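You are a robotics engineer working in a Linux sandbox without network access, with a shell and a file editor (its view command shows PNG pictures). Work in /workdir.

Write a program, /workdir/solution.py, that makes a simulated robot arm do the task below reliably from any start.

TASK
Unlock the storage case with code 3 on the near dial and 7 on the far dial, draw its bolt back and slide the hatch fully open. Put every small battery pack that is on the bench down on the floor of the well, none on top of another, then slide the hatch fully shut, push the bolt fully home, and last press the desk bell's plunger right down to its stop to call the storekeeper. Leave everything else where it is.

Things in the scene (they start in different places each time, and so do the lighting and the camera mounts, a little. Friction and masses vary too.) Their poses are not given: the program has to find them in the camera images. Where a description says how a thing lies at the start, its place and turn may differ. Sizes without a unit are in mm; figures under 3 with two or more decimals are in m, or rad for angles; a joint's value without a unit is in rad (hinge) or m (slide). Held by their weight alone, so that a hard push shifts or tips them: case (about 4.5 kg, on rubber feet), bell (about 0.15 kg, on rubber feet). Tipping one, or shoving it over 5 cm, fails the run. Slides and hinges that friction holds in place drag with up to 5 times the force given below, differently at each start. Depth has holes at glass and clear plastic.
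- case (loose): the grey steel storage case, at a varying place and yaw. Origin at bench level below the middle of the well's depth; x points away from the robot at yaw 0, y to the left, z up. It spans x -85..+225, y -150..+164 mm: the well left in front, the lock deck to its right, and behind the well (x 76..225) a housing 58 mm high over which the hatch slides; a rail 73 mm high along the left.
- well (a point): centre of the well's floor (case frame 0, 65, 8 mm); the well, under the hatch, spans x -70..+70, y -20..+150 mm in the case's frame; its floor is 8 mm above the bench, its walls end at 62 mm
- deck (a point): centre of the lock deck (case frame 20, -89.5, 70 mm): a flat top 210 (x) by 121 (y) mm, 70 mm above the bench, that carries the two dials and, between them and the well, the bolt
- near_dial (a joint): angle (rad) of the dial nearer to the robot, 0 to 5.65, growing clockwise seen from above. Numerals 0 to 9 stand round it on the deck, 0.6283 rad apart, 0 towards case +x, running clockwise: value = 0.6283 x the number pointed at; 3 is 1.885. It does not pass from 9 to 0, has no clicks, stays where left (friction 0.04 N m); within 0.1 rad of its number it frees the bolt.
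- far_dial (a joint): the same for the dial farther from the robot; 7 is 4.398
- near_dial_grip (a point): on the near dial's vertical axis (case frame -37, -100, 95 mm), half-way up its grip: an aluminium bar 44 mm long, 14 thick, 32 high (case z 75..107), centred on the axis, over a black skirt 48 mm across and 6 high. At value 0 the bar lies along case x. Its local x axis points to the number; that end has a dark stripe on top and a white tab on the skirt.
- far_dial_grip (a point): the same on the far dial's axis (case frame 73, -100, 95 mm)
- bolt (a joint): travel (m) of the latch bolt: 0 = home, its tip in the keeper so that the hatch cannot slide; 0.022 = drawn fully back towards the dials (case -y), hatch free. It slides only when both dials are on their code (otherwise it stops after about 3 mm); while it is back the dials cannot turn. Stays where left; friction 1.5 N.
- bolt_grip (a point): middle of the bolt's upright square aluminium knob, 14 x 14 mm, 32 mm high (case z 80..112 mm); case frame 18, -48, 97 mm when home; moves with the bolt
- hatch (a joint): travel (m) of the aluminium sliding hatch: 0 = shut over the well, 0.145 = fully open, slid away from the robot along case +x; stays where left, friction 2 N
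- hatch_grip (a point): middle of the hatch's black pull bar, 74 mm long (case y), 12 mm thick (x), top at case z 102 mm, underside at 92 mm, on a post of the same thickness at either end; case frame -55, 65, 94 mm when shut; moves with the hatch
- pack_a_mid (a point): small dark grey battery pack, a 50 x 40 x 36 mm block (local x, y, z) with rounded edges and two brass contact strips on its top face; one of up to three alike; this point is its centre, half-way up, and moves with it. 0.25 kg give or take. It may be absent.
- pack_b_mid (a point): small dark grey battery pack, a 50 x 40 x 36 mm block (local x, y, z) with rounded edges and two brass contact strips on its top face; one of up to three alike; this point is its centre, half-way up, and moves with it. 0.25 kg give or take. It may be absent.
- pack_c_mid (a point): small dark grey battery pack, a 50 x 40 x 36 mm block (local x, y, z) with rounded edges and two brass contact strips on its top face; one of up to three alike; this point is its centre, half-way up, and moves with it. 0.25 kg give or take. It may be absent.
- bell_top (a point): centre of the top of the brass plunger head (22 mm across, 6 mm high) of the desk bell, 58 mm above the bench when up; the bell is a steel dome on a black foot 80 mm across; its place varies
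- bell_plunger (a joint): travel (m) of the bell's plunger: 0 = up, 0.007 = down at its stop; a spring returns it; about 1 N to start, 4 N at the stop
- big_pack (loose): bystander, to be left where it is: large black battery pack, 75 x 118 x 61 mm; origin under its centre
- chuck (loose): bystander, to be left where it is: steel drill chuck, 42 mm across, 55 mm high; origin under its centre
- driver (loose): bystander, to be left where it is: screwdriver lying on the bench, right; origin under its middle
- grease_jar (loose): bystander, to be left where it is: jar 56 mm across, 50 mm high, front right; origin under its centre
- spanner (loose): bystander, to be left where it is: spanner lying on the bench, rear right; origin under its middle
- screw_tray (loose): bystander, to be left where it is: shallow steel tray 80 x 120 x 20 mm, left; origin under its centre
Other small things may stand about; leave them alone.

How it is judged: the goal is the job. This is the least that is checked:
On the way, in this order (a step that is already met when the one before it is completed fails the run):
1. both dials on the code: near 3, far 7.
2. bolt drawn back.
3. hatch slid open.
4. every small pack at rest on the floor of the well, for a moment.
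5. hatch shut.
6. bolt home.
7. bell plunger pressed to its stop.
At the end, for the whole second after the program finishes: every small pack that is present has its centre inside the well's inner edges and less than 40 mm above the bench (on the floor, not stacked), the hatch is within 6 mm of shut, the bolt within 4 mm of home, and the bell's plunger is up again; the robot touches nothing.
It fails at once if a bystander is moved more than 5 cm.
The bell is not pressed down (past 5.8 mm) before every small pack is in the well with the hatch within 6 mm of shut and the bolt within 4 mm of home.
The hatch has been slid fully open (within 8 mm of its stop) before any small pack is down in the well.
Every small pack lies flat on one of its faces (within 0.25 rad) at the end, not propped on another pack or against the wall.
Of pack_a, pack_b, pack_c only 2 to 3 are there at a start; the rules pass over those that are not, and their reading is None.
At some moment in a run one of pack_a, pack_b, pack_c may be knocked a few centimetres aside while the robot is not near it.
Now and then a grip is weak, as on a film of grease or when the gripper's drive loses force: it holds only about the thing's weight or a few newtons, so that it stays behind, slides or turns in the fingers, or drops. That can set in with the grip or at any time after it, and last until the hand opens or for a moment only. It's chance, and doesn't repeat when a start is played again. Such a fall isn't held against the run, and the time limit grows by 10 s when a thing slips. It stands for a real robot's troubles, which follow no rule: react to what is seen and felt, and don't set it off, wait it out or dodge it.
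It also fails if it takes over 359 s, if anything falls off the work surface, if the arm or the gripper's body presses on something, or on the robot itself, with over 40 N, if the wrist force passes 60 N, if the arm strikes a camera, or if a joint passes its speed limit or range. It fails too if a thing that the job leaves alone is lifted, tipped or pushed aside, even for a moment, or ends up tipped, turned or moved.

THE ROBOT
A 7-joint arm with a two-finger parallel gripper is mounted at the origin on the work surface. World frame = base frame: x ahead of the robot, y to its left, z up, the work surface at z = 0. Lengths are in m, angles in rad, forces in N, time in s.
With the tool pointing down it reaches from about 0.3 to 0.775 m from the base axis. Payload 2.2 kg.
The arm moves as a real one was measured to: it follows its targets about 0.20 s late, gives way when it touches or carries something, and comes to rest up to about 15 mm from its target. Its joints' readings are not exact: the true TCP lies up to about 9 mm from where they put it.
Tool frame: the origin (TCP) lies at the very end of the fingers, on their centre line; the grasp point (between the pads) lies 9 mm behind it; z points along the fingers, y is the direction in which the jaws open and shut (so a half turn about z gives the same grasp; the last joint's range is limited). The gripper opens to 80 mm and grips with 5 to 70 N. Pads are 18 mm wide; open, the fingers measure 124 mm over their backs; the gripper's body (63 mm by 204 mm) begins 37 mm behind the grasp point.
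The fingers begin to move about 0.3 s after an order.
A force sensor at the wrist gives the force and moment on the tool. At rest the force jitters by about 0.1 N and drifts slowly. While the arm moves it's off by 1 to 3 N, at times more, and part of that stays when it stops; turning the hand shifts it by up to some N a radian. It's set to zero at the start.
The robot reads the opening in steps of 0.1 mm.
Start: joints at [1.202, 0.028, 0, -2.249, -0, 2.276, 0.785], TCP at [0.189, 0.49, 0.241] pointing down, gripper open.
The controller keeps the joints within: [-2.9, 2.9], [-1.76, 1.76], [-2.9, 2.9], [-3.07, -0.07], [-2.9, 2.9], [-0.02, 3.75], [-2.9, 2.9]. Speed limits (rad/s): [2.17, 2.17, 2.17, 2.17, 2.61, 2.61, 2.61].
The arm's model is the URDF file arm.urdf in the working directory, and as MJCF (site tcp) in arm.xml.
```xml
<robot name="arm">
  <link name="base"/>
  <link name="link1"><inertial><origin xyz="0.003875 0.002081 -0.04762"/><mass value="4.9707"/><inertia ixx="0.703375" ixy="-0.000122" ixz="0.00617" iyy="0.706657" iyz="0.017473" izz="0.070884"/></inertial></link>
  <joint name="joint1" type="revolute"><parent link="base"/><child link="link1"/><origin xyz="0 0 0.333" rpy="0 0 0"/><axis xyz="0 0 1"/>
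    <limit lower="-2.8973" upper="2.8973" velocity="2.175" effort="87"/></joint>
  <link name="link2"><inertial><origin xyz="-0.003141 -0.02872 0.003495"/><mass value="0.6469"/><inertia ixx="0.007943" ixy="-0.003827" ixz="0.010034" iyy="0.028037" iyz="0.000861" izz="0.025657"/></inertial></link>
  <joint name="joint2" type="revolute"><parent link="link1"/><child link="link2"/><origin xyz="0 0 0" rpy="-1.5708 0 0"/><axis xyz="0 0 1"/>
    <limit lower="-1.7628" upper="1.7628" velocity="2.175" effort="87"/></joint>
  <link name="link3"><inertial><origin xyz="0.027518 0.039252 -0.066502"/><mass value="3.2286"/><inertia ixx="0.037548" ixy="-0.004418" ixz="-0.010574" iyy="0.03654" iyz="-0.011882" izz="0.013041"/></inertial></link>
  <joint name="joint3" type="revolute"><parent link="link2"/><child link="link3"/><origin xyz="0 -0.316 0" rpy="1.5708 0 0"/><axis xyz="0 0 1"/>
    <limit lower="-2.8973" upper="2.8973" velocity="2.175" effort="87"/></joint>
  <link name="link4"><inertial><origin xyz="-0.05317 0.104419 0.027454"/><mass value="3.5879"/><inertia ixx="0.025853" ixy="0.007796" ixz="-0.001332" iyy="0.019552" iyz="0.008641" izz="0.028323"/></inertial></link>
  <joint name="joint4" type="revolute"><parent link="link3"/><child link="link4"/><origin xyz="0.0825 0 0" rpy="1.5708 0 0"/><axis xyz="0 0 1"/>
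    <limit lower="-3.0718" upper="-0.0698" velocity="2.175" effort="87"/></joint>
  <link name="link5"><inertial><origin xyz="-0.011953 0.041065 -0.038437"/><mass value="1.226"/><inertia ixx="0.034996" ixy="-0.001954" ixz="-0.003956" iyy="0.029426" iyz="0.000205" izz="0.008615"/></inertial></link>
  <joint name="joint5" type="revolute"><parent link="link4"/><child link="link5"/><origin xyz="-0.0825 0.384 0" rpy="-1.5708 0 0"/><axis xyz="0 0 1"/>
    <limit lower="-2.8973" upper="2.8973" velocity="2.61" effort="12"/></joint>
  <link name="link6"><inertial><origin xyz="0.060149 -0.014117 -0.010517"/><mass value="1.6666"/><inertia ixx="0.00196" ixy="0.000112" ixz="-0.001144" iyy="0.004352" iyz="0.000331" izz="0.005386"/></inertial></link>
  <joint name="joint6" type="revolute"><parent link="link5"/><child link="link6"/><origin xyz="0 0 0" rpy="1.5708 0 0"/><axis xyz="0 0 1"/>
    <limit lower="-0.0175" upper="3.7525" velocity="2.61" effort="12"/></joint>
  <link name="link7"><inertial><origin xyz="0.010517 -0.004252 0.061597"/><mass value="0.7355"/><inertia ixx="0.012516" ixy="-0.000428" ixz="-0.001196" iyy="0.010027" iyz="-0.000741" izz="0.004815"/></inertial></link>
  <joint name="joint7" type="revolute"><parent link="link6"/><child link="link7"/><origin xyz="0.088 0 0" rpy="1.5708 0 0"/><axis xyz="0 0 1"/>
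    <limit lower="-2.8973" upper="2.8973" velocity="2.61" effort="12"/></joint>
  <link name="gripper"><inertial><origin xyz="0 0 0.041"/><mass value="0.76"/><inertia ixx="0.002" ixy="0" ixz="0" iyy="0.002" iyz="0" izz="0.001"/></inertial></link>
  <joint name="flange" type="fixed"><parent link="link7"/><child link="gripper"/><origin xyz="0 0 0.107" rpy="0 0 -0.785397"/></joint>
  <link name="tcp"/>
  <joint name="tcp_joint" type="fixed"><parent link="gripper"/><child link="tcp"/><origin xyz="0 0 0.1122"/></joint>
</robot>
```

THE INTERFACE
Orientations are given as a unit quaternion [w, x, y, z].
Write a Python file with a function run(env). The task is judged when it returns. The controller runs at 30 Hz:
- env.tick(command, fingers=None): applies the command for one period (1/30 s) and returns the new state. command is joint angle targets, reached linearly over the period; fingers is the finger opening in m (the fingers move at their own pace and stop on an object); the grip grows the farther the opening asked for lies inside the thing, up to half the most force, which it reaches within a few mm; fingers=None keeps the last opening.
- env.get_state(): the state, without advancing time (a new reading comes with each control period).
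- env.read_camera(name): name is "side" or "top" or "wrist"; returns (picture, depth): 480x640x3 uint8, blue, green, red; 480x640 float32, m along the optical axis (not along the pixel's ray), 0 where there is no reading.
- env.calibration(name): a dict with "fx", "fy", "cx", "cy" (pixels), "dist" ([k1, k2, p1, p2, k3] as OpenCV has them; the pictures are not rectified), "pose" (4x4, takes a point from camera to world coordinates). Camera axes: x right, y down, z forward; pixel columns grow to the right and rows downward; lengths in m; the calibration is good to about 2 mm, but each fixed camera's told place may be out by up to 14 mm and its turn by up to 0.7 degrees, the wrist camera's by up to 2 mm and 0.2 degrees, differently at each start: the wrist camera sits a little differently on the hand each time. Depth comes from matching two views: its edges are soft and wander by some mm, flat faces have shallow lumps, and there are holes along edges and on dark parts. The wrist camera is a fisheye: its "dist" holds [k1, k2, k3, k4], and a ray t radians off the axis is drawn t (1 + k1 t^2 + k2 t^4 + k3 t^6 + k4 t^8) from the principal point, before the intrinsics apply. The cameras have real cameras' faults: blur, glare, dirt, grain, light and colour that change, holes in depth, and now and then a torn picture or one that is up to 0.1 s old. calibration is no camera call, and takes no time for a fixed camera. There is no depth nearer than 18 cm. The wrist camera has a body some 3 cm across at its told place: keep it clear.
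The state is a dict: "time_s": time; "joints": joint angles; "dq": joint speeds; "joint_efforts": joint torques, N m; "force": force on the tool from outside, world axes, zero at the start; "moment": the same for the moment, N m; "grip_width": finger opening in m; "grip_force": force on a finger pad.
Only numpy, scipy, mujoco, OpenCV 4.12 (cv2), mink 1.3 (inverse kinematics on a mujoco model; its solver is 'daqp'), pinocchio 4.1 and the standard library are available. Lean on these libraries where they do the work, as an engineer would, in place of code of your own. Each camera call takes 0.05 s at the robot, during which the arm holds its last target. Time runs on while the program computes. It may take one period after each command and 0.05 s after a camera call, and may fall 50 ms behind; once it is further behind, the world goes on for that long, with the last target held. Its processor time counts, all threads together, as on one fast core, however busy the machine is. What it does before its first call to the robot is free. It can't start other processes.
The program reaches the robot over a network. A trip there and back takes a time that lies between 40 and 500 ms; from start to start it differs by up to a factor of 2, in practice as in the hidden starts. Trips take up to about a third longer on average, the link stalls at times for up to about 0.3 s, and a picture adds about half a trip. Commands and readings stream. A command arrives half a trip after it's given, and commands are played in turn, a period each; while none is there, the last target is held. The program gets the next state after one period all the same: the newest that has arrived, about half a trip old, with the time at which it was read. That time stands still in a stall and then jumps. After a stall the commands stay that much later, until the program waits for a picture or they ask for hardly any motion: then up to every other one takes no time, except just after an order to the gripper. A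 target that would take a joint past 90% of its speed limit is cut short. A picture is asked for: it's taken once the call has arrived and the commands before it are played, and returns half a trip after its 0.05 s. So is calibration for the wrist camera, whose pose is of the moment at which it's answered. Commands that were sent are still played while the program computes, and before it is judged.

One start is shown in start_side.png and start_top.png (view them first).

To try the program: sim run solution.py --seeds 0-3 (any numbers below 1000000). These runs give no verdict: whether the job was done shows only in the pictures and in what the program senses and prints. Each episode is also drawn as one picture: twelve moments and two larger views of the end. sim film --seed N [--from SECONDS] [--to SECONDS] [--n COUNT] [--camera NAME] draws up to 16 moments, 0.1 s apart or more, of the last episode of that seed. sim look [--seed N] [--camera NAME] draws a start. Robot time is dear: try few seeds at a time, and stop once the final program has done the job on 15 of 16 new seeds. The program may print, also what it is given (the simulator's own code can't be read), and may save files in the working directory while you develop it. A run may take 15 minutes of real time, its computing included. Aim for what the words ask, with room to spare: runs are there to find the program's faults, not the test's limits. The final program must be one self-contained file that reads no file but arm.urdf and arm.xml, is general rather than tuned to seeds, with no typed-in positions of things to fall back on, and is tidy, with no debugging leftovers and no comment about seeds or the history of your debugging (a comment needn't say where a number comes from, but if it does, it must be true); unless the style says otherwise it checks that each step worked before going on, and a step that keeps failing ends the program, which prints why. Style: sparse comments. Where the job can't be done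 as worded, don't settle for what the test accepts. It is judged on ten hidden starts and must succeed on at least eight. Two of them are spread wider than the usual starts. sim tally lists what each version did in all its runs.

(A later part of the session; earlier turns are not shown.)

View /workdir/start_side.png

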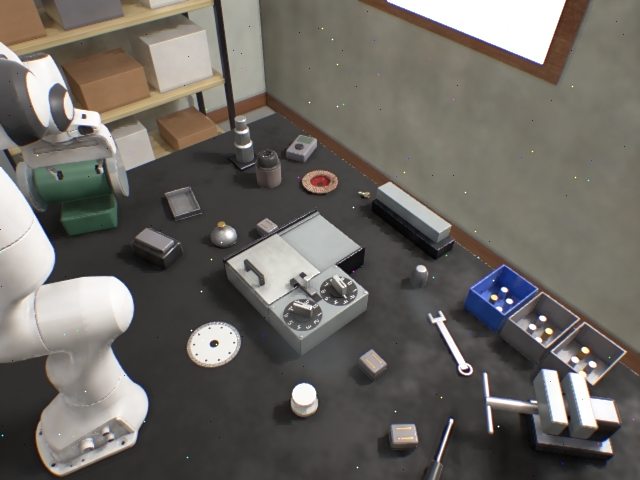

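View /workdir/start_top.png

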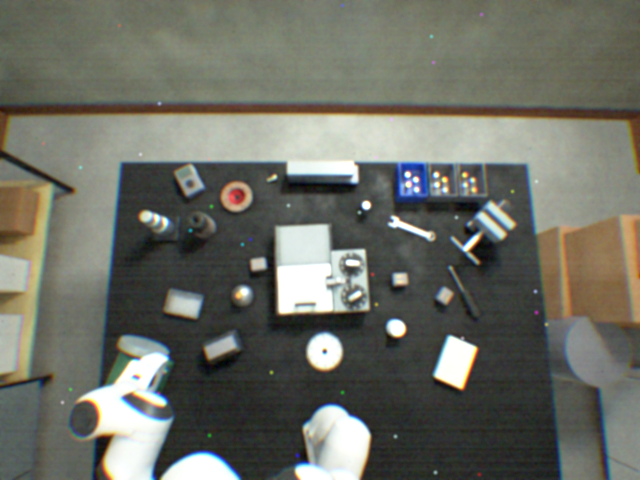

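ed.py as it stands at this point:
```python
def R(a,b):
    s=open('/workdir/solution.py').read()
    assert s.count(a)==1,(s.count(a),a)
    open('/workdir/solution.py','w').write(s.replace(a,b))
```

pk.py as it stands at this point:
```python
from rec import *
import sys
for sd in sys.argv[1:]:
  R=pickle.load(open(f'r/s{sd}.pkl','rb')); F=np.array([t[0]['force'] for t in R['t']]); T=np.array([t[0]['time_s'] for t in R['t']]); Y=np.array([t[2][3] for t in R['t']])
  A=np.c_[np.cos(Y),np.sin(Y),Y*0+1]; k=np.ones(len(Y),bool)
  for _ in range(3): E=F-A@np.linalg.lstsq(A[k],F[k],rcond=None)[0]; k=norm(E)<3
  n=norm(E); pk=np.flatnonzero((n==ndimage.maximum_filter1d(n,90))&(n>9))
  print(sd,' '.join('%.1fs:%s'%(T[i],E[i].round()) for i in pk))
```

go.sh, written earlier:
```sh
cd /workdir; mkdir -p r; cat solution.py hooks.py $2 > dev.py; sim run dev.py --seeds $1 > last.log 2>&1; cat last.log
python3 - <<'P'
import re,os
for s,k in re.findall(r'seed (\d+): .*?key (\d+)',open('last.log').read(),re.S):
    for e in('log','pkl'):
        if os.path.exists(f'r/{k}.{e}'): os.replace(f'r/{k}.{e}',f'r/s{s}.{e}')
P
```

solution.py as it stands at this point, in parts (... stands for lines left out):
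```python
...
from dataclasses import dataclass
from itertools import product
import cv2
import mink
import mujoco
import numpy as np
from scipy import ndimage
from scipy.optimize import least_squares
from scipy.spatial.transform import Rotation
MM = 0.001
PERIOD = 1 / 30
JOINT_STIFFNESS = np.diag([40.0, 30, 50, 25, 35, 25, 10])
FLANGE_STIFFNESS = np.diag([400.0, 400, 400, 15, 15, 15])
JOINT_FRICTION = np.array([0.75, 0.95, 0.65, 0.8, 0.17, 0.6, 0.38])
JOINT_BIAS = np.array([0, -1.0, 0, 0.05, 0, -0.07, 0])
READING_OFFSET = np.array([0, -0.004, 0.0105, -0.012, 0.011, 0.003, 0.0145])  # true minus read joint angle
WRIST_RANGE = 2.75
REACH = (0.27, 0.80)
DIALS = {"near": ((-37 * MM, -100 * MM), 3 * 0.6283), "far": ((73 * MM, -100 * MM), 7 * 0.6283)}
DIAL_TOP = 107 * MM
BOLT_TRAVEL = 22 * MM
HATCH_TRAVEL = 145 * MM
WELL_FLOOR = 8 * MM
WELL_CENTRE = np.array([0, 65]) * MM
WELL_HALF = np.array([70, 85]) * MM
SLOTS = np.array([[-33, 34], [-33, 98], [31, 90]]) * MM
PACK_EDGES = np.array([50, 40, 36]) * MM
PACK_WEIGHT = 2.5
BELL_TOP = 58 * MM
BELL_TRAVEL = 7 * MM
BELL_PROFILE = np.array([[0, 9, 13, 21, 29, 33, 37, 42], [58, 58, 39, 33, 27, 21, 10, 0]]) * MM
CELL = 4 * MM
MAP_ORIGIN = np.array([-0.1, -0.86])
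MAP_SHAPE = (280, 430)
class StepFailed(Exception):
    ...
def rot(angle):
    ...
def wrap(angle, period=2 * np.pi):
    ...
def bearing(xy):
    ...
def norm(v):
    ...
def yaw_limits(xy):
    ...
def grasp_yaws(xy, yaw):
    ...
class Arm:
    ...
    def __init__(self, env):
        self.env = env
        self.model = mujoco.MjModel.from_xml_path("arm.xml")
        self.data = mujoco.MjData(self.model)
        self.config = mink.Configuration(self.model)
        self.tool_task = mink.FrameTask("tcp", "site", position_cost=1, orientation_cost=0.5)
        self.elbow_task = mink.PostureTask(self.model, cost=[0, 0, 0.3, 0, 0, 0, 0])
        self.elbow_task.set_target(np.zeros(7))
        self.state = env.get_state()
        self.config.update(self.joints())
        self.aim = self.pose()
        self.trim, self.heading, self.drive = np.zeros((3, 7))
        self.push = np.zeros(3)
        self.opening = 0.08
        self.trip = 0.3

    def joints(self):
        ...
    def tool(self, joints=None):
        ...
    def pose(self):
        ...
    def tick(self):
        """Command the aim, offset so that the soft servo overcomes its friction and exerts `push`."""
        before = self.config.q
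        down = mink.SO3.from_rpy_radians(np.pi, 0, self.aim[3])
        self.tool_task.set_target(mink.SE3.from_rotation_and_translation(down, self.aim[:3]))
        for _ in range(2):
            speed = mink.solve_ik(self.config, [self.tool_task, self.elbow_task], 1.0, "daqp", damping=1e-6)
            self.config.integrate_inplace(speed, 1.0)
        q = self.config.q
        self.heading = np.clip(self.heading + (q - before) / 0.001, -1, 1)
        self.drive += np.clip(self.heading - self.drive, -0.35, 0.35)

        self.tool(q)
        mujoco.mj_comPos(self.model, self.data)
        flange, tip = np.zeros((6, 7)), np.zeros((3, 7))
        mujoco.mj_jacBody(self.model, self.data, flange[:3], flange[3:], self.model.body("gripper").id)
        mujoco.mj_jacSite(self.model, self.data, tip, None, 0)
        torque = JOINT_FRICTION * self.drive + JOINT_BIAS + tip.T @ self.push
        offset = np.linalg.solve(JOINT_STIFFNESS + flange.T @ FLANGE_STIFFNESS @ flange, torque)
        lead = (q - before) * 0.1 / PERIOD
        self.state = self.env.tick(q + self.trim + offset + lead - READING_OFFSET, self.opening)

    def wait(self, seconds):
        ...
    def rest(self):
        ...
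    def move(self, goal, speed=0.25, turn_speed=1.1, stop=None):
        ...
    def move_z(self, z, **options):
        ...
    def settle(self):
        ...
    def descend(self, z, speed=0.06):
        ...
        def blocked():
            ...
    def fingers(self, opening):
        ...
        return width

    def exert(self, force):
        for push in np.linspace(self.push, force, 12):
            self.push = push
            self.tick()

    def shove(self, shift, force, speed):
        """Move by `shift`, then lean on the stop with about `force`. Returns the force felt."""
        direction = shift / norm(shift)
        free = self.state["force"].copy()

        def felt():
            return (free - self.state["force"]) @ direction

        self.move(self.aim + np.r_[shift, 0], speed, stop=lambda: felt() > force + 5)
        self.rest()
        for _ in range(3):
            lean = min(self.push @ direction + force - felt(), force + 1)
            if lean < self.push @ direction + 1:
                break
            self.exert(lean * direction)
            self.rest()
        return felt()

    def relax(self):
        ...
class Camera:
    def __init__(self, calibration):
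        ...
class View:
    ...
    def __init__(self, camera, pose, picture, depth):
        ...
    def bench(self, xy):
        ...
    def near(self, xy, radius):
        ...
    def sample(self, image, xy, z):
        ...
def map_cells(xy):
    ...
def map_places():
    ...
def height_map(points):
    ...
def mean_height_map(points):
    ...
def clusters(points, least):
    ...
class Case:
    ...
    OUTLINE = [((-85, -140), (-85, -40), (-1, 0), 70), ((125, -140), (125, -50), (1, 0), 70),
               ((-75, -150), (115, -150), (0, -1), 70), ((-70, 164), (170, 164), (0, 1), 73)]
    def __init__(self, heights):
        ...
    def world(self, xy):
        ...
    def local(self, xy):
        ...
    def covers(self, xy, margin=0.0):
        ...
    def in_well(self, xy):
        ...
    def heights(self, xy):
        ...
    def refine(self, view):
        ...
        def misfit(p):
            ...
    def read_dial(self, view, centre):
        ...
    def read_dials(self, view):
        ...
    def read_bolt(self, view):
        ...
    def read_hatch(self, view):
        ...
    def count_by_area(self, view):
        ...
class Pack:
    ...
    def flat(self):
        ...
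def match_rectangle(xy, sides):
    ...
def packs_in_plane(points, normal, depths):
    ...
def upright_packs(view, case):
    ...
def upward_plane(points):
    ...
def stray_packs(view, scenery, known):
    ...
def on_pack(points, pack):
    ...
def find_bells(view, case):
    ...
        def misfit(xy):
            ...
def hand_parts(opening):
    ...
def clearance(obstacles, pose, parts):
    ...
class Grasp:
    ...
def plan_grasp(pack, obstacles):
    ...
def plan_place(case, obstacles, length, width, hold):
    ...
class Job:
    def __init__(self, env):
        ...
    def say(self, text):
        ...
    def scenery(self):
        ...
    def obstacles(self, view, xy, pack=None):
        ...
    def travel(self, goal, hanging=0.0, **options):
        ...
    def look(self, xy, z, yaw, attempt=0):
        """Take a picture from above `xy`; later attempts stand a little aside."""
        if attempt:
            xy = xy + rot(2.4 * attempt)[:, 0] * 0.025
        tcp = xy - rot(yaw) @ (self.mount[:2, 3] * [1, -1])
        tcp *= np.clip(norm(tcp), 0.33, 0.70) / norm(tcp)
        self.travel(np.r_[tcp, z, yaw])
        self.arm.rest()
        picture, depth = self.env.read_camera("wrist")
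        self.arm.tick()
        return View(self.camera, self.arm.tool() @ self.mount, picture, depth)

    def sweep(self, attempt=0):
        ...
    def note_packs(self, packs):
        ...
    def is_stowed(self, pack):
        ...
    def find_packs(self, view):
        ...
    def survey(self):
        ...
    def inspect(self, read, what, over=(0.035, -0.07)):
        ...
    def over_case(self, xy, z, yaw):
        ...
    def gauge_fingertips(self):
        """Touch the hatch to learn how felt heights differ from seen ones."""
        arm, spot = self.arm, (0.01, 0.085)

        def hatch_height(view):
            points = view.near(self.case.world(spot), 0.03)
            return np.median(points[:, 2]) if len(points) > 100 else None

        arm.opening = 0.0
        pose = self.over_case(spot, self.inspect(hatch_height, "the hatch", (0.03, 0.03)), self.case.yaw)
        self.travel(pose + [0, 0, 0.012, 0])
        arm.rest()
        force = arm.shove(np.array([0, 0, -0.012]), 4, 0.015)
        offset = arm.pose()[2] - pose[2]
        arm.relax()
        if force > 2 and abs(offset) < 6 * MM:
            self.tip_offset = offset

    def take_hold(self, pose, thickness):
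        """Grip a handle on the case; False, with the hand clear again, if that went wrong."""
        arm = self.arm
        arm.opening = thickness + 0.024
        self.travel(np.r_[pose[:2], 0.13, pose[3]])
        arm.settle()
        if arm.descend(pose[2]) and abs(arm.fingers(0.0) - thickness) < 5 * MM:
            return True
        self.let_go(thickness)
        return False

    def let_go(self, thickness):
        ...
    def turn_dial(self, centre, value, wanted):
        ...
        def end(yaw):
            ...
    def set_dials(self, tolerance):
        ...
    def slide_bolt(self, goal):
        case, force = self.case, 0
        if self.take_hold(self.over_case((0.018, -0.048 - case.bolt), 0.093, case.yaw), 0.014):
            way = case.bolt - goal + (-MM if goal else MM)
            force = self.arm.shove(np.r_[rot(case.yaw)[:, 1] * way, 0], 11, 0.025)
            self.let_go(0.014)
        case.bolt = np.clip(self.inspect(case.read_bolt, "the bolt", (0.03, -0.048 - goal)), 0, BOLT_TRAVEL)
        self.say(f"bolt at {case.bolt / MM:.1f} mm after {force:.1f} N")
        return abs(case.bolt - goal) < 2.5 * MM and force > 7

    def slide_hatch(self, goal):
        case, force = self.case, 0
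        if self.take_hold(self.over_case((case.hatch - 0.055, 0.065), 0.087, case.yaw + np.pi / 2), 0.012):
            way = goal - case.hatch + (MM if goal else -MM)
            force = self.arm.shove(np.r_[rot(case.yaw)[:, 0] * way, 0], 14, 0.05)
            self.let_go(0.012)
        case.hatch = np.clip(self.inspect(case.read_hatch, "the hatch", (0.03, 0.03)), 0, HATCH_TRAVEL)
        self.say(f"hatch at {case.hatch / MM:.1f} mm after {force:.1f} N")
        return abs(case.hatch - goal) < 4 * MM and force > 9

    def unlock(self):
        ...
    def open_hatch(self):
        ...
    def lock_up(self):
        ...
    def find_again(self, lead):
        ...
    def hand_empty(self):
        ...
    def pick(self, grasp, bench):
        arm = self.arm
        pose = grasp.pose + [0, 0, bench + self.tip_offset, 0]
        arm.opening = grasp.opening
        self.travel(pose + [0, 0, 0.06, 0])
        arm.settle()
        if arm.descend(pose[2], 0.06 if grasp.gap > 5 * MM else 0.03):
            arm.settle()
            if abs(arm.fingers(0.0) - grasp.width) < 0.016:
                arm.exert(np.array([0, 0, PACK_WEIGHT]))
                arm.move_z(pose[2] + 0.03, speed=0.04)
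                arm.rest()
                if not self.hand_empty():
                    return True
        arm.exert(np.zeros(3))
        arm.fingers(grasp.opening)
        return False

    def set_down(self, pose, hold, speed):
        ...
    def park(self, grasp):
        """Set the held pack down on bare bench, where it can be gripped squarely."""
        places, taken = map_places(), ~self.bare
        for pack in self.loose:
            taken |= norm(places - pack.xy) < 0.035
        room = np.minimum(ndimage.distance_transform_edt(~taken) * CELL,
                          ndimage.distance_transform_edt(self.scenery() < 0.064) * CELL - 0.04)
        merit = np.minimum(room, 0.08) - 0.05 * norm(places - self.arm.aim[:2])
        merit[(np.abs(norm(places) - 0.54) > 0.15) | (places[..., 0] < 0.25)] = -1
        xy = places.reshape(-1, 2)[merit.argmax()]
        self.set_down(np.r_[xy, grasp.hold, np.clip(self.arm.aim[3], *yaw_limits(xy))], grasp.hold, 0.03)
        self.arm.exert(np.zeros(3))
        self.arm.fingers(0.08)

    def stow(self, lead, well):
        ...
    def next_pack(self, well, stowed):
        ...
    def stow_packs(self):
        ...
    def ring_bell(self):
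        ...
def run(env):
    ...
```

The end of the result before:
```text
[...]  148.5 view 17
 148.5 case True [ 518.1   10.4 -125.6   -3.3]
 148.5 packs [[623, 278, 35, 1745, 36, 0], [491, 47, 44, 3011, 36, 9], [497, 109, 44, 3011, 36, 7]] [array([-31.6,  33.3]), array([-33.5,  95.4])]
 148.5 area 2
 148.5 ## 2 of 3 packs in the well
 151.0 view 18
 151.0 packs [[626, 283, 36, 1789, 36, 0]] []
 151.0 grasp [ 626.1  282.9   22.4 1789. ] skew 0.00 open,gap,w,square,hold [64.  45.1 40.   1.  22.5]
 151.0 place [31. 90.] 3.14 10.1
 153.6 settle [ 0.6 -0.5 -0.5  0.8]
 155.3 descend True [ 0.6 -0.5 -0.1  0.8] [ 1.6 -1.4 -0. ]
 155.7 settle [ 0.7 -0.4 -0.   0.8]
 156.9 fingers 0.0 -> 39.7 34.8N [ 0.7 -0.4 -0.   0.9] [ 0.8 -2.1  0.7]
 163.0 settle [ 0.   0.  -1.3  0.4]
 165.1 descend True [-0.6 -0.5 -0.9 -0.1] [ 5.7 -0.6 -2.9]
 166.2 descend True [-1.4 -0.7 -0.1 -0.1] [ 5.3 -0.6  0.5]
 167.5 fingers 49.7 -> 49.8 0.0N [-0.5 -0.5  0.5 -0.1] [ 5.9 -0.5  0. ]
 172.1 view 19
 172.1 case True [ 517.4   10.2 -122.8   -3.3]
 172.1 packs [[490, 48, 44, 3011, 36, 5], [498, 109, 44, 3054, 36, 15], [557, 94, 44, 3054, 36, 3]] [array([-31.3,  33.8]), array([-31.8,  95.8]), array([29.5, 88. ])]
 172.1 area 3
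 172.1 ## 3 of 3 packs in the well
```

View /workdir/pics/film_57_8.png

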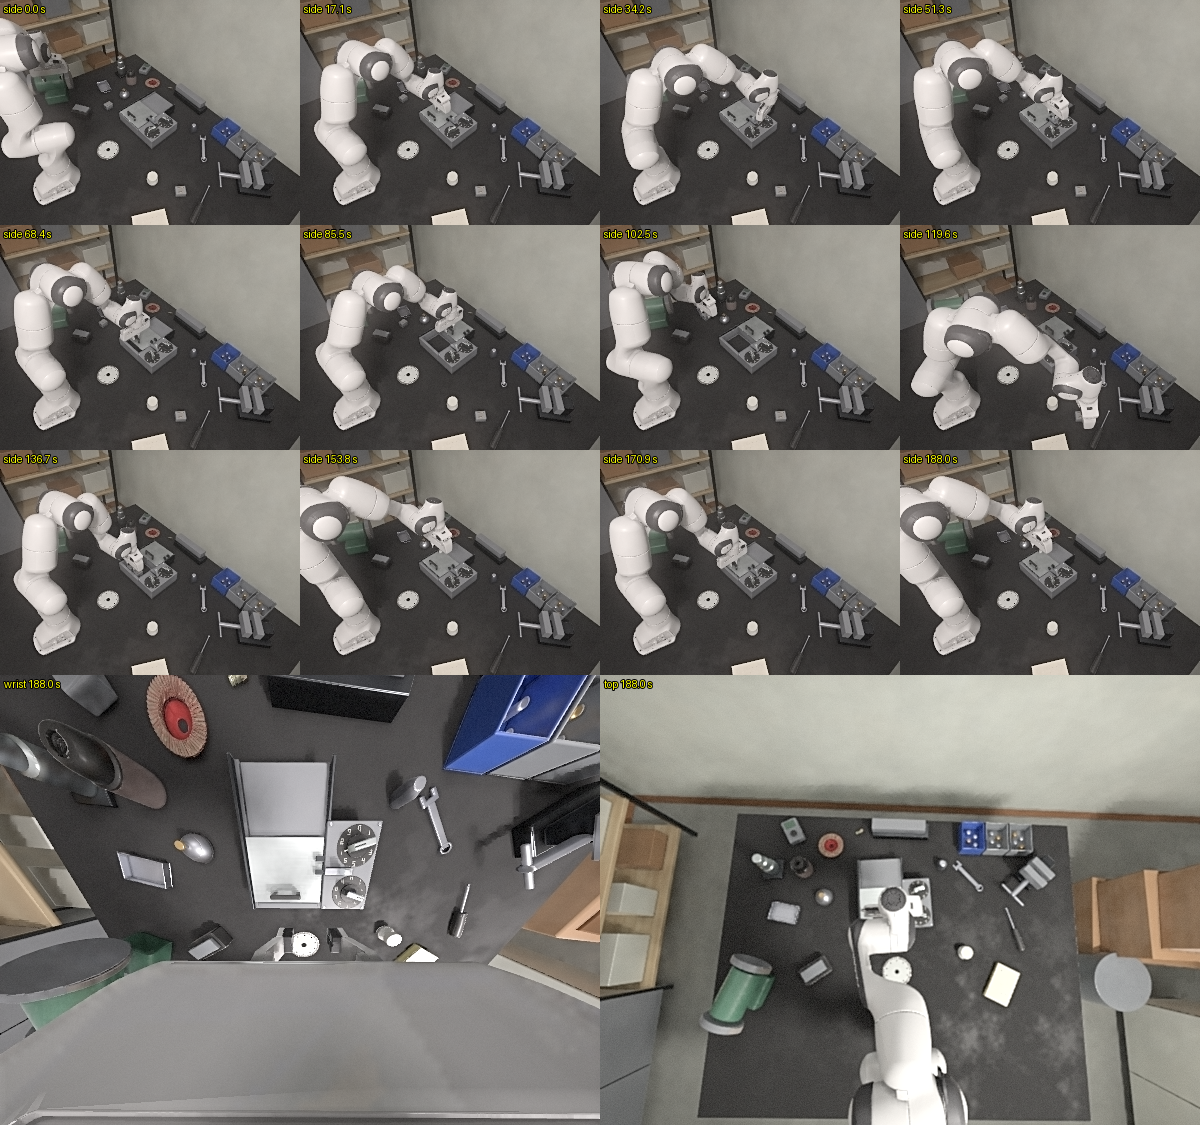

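```bash
cd /workdir; python3 - <<'E'
from ed import R
R("        lead = (q - before) * 0.1 / PERIOD\n","")
R("offset + lead -","offset -")
R('''        self.push = np.zeros(3)
''','''        self.push, self.free_force = np.zeros((2, 3))
''')
R('''        free = self.state["force"].copy()

        def felt():
            return (free - self''','''
        def felt():
            return (self.free_force - self''')
R('''    def shove(self''','''    def tare(self):
        self.free_force = self.state["force"].copy()

    def shove(self''')
R('''        arm.rest()
        force = arm.shove(''','''        arm.rest()
        arm.tare()
        force = arm.shove(''')
R('''        arm.settle()
        if arm.descend(pose[2]) and''','''        arm.settle()
        arm.tare()
        if arm.descend(pose[2]) and''')
R('''            arm.settle()
            force = ''','''            arm.settle()
            arm.tare()
            force = ''')
R("0], 14, 0.05)","0], 15, 0.05)")
R("0], 11, 0.025)","0], 12, 0.025)")
R('''        self.set_down(np.r_[xy, grasp.hold, np.clip(self.arm.aim[3], *yaw_limits(xy))], grasp.hold, 0.03)
        self.arm.exert(np.zeros(3))
        self.arm.fingers(0.08)
''','''        if not self.set_down(np.r_[xy, grasp.hold, np.clip(self.arm.aim[3], *yaw_limits(xy))], grasp.hold, 0.03):
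            self.arm.exert(np.zeros(3))
            self.arm.fingers(0.08)
''')
E
cat > inj.py <<'E'

INJ={'n':0,'left':0,'armed':False,'calls':0}
_tick=Arm.tick; _sd=Job.set_down
def sd(s,pose,*a):
    INJ['calls']+=s.case.in_well(pose[:2]); INJ['armed']=s.case.in_well(pose[:2]) and INJ['calls'] in (2,4); INJ['goal']=pose[:2].copy()
    rng=np.random.default_rng(int(s.case.origin[0]*1e4)+INJ['calls']); INJ['d']=rng.uniform(.02,.07) if INJ['calls']==4 else rng.uniform(.05,.22)
    r=_sd(s,pose,*a); INJ['armed']=False; return r
def tick(s):
    if INJ['armed'] and norm(s.aim[:2]-INJ['goal'])<INJ['d']: INJ['armed']=False; INJ['left']=8; L('INJECT',J[0].case.local(s.aim[:2])*1e3)
    o=s.opening
    if INJ['left']: INJ['left']-=1; s.opening=.058
    _tick(s); s.opening=o
Arm.tick=tick; Job.set_down=sd
def stop(s): raise StepFailed('drop test over')
Job.lock_up=stop
E
time bash go.sh 12-15 inj.py; python3 pk.py 12 13 14 15; for s in 12 13 14 15; do echo == $s; sed -n '/INJECT/,$p' r/s$s.log | grep -v -e settle -e ' case ' -e 'descend True'; done
```

```text
seed 12: ran (159.82 s, 3.53 s of it while the program computed)
  peaks (forces smoothed over 0.04 s; joint_speed as a share of its limit): {'wrist_N': 14.82, 'joint_speed': 0.63}
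  printed:
    key 3551294
      10.7 s  found the case, the bell and 3 packs
      23.3 s  dials read near 7.41, far 2.15
      52.1 s  dials read near 3.00, far 7.00
      65.4 s  bolt at 22.0 mm after 11.2 N
      81.8 s  hatch at 143.4 mm after 14.8 N
      83.6 s  0 of 3 packs in the well
     109.4 s  1 of 3 packs in the well
     128.8 s  the pack fell
     131.1 s  2 of 3 packs in the well
     158.0 s  3 of 3 packs in the well
     158.0 s  giving up: drop test over
seed 13: ran (173.47 s, 3.9 s of it while the program computed)
  peaks (forces smoothed over 0.04 s; joint_speed as a share of its limit): {'wrist_N': 14.89, 'joint_speed': 0.62}
  printed:
    key 3739276
      10.7 s  found the case, the bell and 2 packs
      22.4 s  dials read near 6.92, far 5.55
      48.5 s  dials read near 3.02, far 7.01
      61.4 s  bolt at 22.0 mm after 11.9 N
      78.4 s  hatch at 143.5 mm after 14.6 N
      80.1 s  0 of 2 packs in the well
      91.8 s  setting the pack down for a better grip
     104.7 s  0 of 2 packs in the well
     131.2 s  1 of 2 packs in the well
     144.1 s  the pack fell
     148.1 s  1 of 2 packs in the well
     171.6 s  2 of 2 packs in the well
     171.6 s  giving up: drop test over
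seed 14: ran (142.7 s, 3.35 s of it while the program computed)
  peaks (forces smoothed over 0.04 s; joint_speed as a share of its limit): {'wrist_N': 14.13, 'joint_speed': 0.63}
  printed:
    key 3697375
      11.2 s  found the case, the bell and 2 packs
      24.1 s  dials read near 6.71, far 2.02
      52.6 s  dials read near 2.98, far 7.01
      66.4 s  bolt at 22.0 mm after 11.2 N
      83.8 s  hatch at 143.3 mm after 14.2 N
      85.6 s  0 of 2 packs in the well
     110.3 s  1 of 2 packs in the well
     129.4 s  the pack fell
     131.8 s  2 of 2 packs in the well
     138.5 s  a pack is not where it was expected
     140.9 s  2 of 2 packs in the well
     140.9 s  giving up: drop test over
seed 15: ran (180.99 s, 4.33 s of it while the program computed)
  peaks (forces smoothed over 0.04 s; joint_speed as a share of its limit): {'wrist_N': 16.29, 'joint_speed': 0.63}
  printed:
    key 3515655
      11.9 s  found the case, the bell and 3 packs
      25.3 s  dials read near 7.02, far 4.79
      53.2 s  dials read near 2.99, far 7.00
      68.1 s  bolt at 22.0 mm after 11.1 N
      85.1 s  hatch at 143.7 mm after 16.1 N
      87.0 s  0 of 3 packs in the well
     111.9 s  1 of 3 packs in the well
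     126.4 s  the pack fell
     130.6 s  1 of 3 packs in the well
     155.9 s  2 of 3 packs in the well
     174.3 s  the pack fell
     179.0 s  3 of 3 packs in the well
     179.0 s  giving up: drop test over
seed 12 drawn, picture: /workdir/pics/film_61_12.png
seed 13 drawn, picture: /workdir/pics/film_61_13.png
seed 14 drawn, picture: /workdir/pics/film_61_14.png
seed 15 drawn, picture: /workdir/pics/film_61_15.png
4 run
12 30.4s:[-16.   1.  16.] 34.4s:[-10.   4.   8.] 41.8s:[-15.  -1.  11.] 44.0s:[-10.   2.   7.] 61.0s:[ 1. 11. -0.] 77.1s:[-15.   1.   1.]
13 32.7s:[-10.   2.   9.] 42.8s:[-9.  1.  8.] 55.9s:[ 1. 12.  0.] 73.4s:[-15.   1.   3.] 167.1s:[-3. -1.  9.]
14 60.9s:[-1. 11.  0.] 79.2s:[-14.  -1.   0.]
15 32.7s:[-16.  -1.  15.] 34.5s:[-10.   2.   9.] 44.6s:[ -1. -11.  -0.] 46.9s:[-8. -1.  8.] 58.6s:[ -2. -10.   2.] 62.5s:[ 3. 16. -0.] 73.7s:[-10.   2.   7.] 76.0s:[-10.   2.   1.] 79.8s:[-16.   3.   2.]
== 12
 124.3 INJECT [-2.6 48. ]
 128.8 ## the pack fell
 131.1 view 15
 131.1 packs [[417, 252, 36, 2618, 36, 0], [541, -23, 44, 3054, 36, 3], [545, 24, 44, 2574, 36, 3]] [array([-32.3,  32.3]), array([-32.1,  80.1])]
 131.1 area 2
 131.1 ## 2 of 3 packs in the well
 131.1 place [31. 90.] 3.14 9.7
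 134.0 view 16
 134.0 packs [[414, 257, 36, 2618, 36, 0]] []
 134.0 grasp [ 413.5  256.9   22.6 -523.6] skew 0.00 open,gap,w,square,hold [64.  60.8 40.   1.  22.5]
 134.0 place [31. 90.] 3.14 9.7
 139.6 fingers 0.0 -> 39.7 35.0N [-0.9  0.4 -0.1  0.8] [0.7 1.2 0.8]
 153.1 fingers 49.7 -> 49.8 0.0N [-0.7 -0.2  0.2  0.9] [ 2.2 -0.8  0. ]
 158.0 view 17
 158.0 packs [[540, -25, 44, 3011, 36, 5], [546, 24, 44, 2531, 36, 9], [608, 27, 44, 3054, 36, 4]] [array([-32.6,  31.2]), array([-31.4,  79.9]), array([29.5, 88.8])]
 158.0 area 2
 158.0 ## 3 of 3 packs in the well
 158.0 ## giving up: drop test over
== 13
 142.6 INJECT [ 67.3 251.5]
 144.1 ## the pack fell
 148.1 view 17
 148.1 packs [[459, 103, 44, 3054, 36, 16]] [array([-30.1,  32.5])]
 148.1 area 1
 148.1 ## 1 of 2 packs in the well
 150.2 view 18
 150.2 packs [[461, 104, 44, 3054, 36, 21], [577, 247, 40, 3054, 40, 10]] [array([-28.4,  33.6])]
 150.2 grasp [ 577.4  246.8   31.  1483.6] skew 0.00 open,gap,w,square,hold [74.   9.4 50.   1.  31. ]
 150.2 place [31. 90.] 0.0 11.0
 157.1 fingers 0.0 -> 49.6 35.0N [-0.5  0.6  0.5  3.7] [ 0.1 -1.  -0.2]
 168.7 fingers 59.6 -> 59.7 0.0N [-0.5 -0.2  0.5 -1.2] [ 2.8  2.8 -0.2]
 171.6 view 19
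 171.6 packs [[459, 103, 44, 3098, 36, 6], [521, 154, 48, 1484, 40, 13]] [array([-30.2,  32.1]), array([28.1, 87.2])]
 171.6 area 1
 171.6 ## 2 of 2 packs in the well
 171.6 ## giving up: drop test over
== 14
 124.6 INJECT [-46.8 -81.2]
 129.4 ## the pack fell
 131.8 view 15
 131.8 packs [[577, 182, 58, 1658, 50, 32], [625, 175, 44, 2007, 36, 23]] [array([ -5.5, 112.5]), array([ 41.3, 101.1])]
 131.8 area 1
 131.8 ## 2 of 2 packs in the well
 134.0 view 16
 134.0 packs [[576, 181, 58, 1658, 50, 18], [624, 174, 44, 2051, 36, 8]] [array([ -6.9, 111.6]), array([ 40.5, 100.2])]
 136.2 view 17
 136.2 packs [[576, 181, 58, 1658, 50, 6], [625, 175, 44, 2051, 36, 23]] [array([ -7. , 112.4]), array([ 40.6, 100.3])]
 138.5 view 18
 138.5 packs [[577, 182, 58, 1571, 50, 15], [625, 175, 44, 1920, 36, 13]] [array([ -6.3, 112.8]), array([ 41.1, 100.7])]
 138.5 ## a pack is not where it was expected
 140.9 view 19
 140.9 packs [[576, 182, 58, 1614, 50, 28], [625, 176, 44, 2051, 36, 11]] [array([ -6.6, 112.3]), array([ 41.6, 101.5])]
 140.9 area 1
 140.9 ## 2 of 2 packs in the well
 140.9 ## giving up: drop test over
== 15
 124.7 INJECT [ 95.1 -98.7]
 126.4 ## the pack fell
 130.6 view 15
 130.6 packs [[501, 278, 36, 2749, 36, 0], [483, -2, 44, 2967, 36, 17]] [array([-30.5,  34.8])]
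 130.6 area 1
 130.6 ## 1 of 3 packs in the well
 133.0 view 16
 133.0 packs [[502, 277, 36, 2662, 36, 0], [483, -3, 44, 2967, 36, 1], [620, -52, 104, 2880, 36, 7]] [array([-30.5,  34. ]), array([112.2,   5. ])]
 133.0 grasp [ 620.5  -51.6   90.8 -261.8] skew 0.00 open,gap,w,square,hold [64.  12.3 40.   1.  22.5]
 133.0 place [-33.  98.] 0.0 6.8
 142.0 fingers 0.0 -> 39.7 34.9N [-0.3 -1.6  0.7 -0.2] [ 1.5 -3.3  0.3]
 152.8 fingers 49.7 -> 49.8 0.0N [ 0.1 -0.4  0.4 -1.4] [ 1.5 -2.5  0.2]
 155.9 view 17
 155.9 packs [[501, 278, 36, 2662, 36, 0], [483, -3, 44, 3011, 36, 5], [492, 60, 44, 3011, 36, 12]] [array([-30.9,  34.7]), array([-30.5,  98.1])]
 155.9 area 2
 155.9 ## 2 of 3 packs in the well
 158.9 view 18
 158.9 packs [[500, 283, 36, 2662, 36, 0]] []
 158.9 grasp [ 500.5  282.6   22.4 1090.8] skew -0.00 open,gap,w,square,hold [74.  42.6 50.   1.  22.5]
 158.9 place [31. 90.] 3.14 10.5
 165.6 fingers 0.0 -> 49.8 34.9N [0.2 0.2 0.6 2.8] [ 0.6 -0.2  0.2]
 169.9 INJECT [ 19.8 121.1]
 174.3 ## the pack fell
 179.0 view 19
 179.0 packs [[480, 62, 44, 2880, 36, 7], [483, -3, 44, 3011, 36, 15], [554, 64, 44, 1876, 36, 6]] [array([-43.7,  98.1]), array([-31.1,  33.7]), array([ 30., 110.])]
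 179.0 area 3
 179.0 ## 3 of 3 packs in the well
 179.0 ## giving up: drop test over

real	3m27.363s
user	0m0.047s
sys	0m0.025s
```

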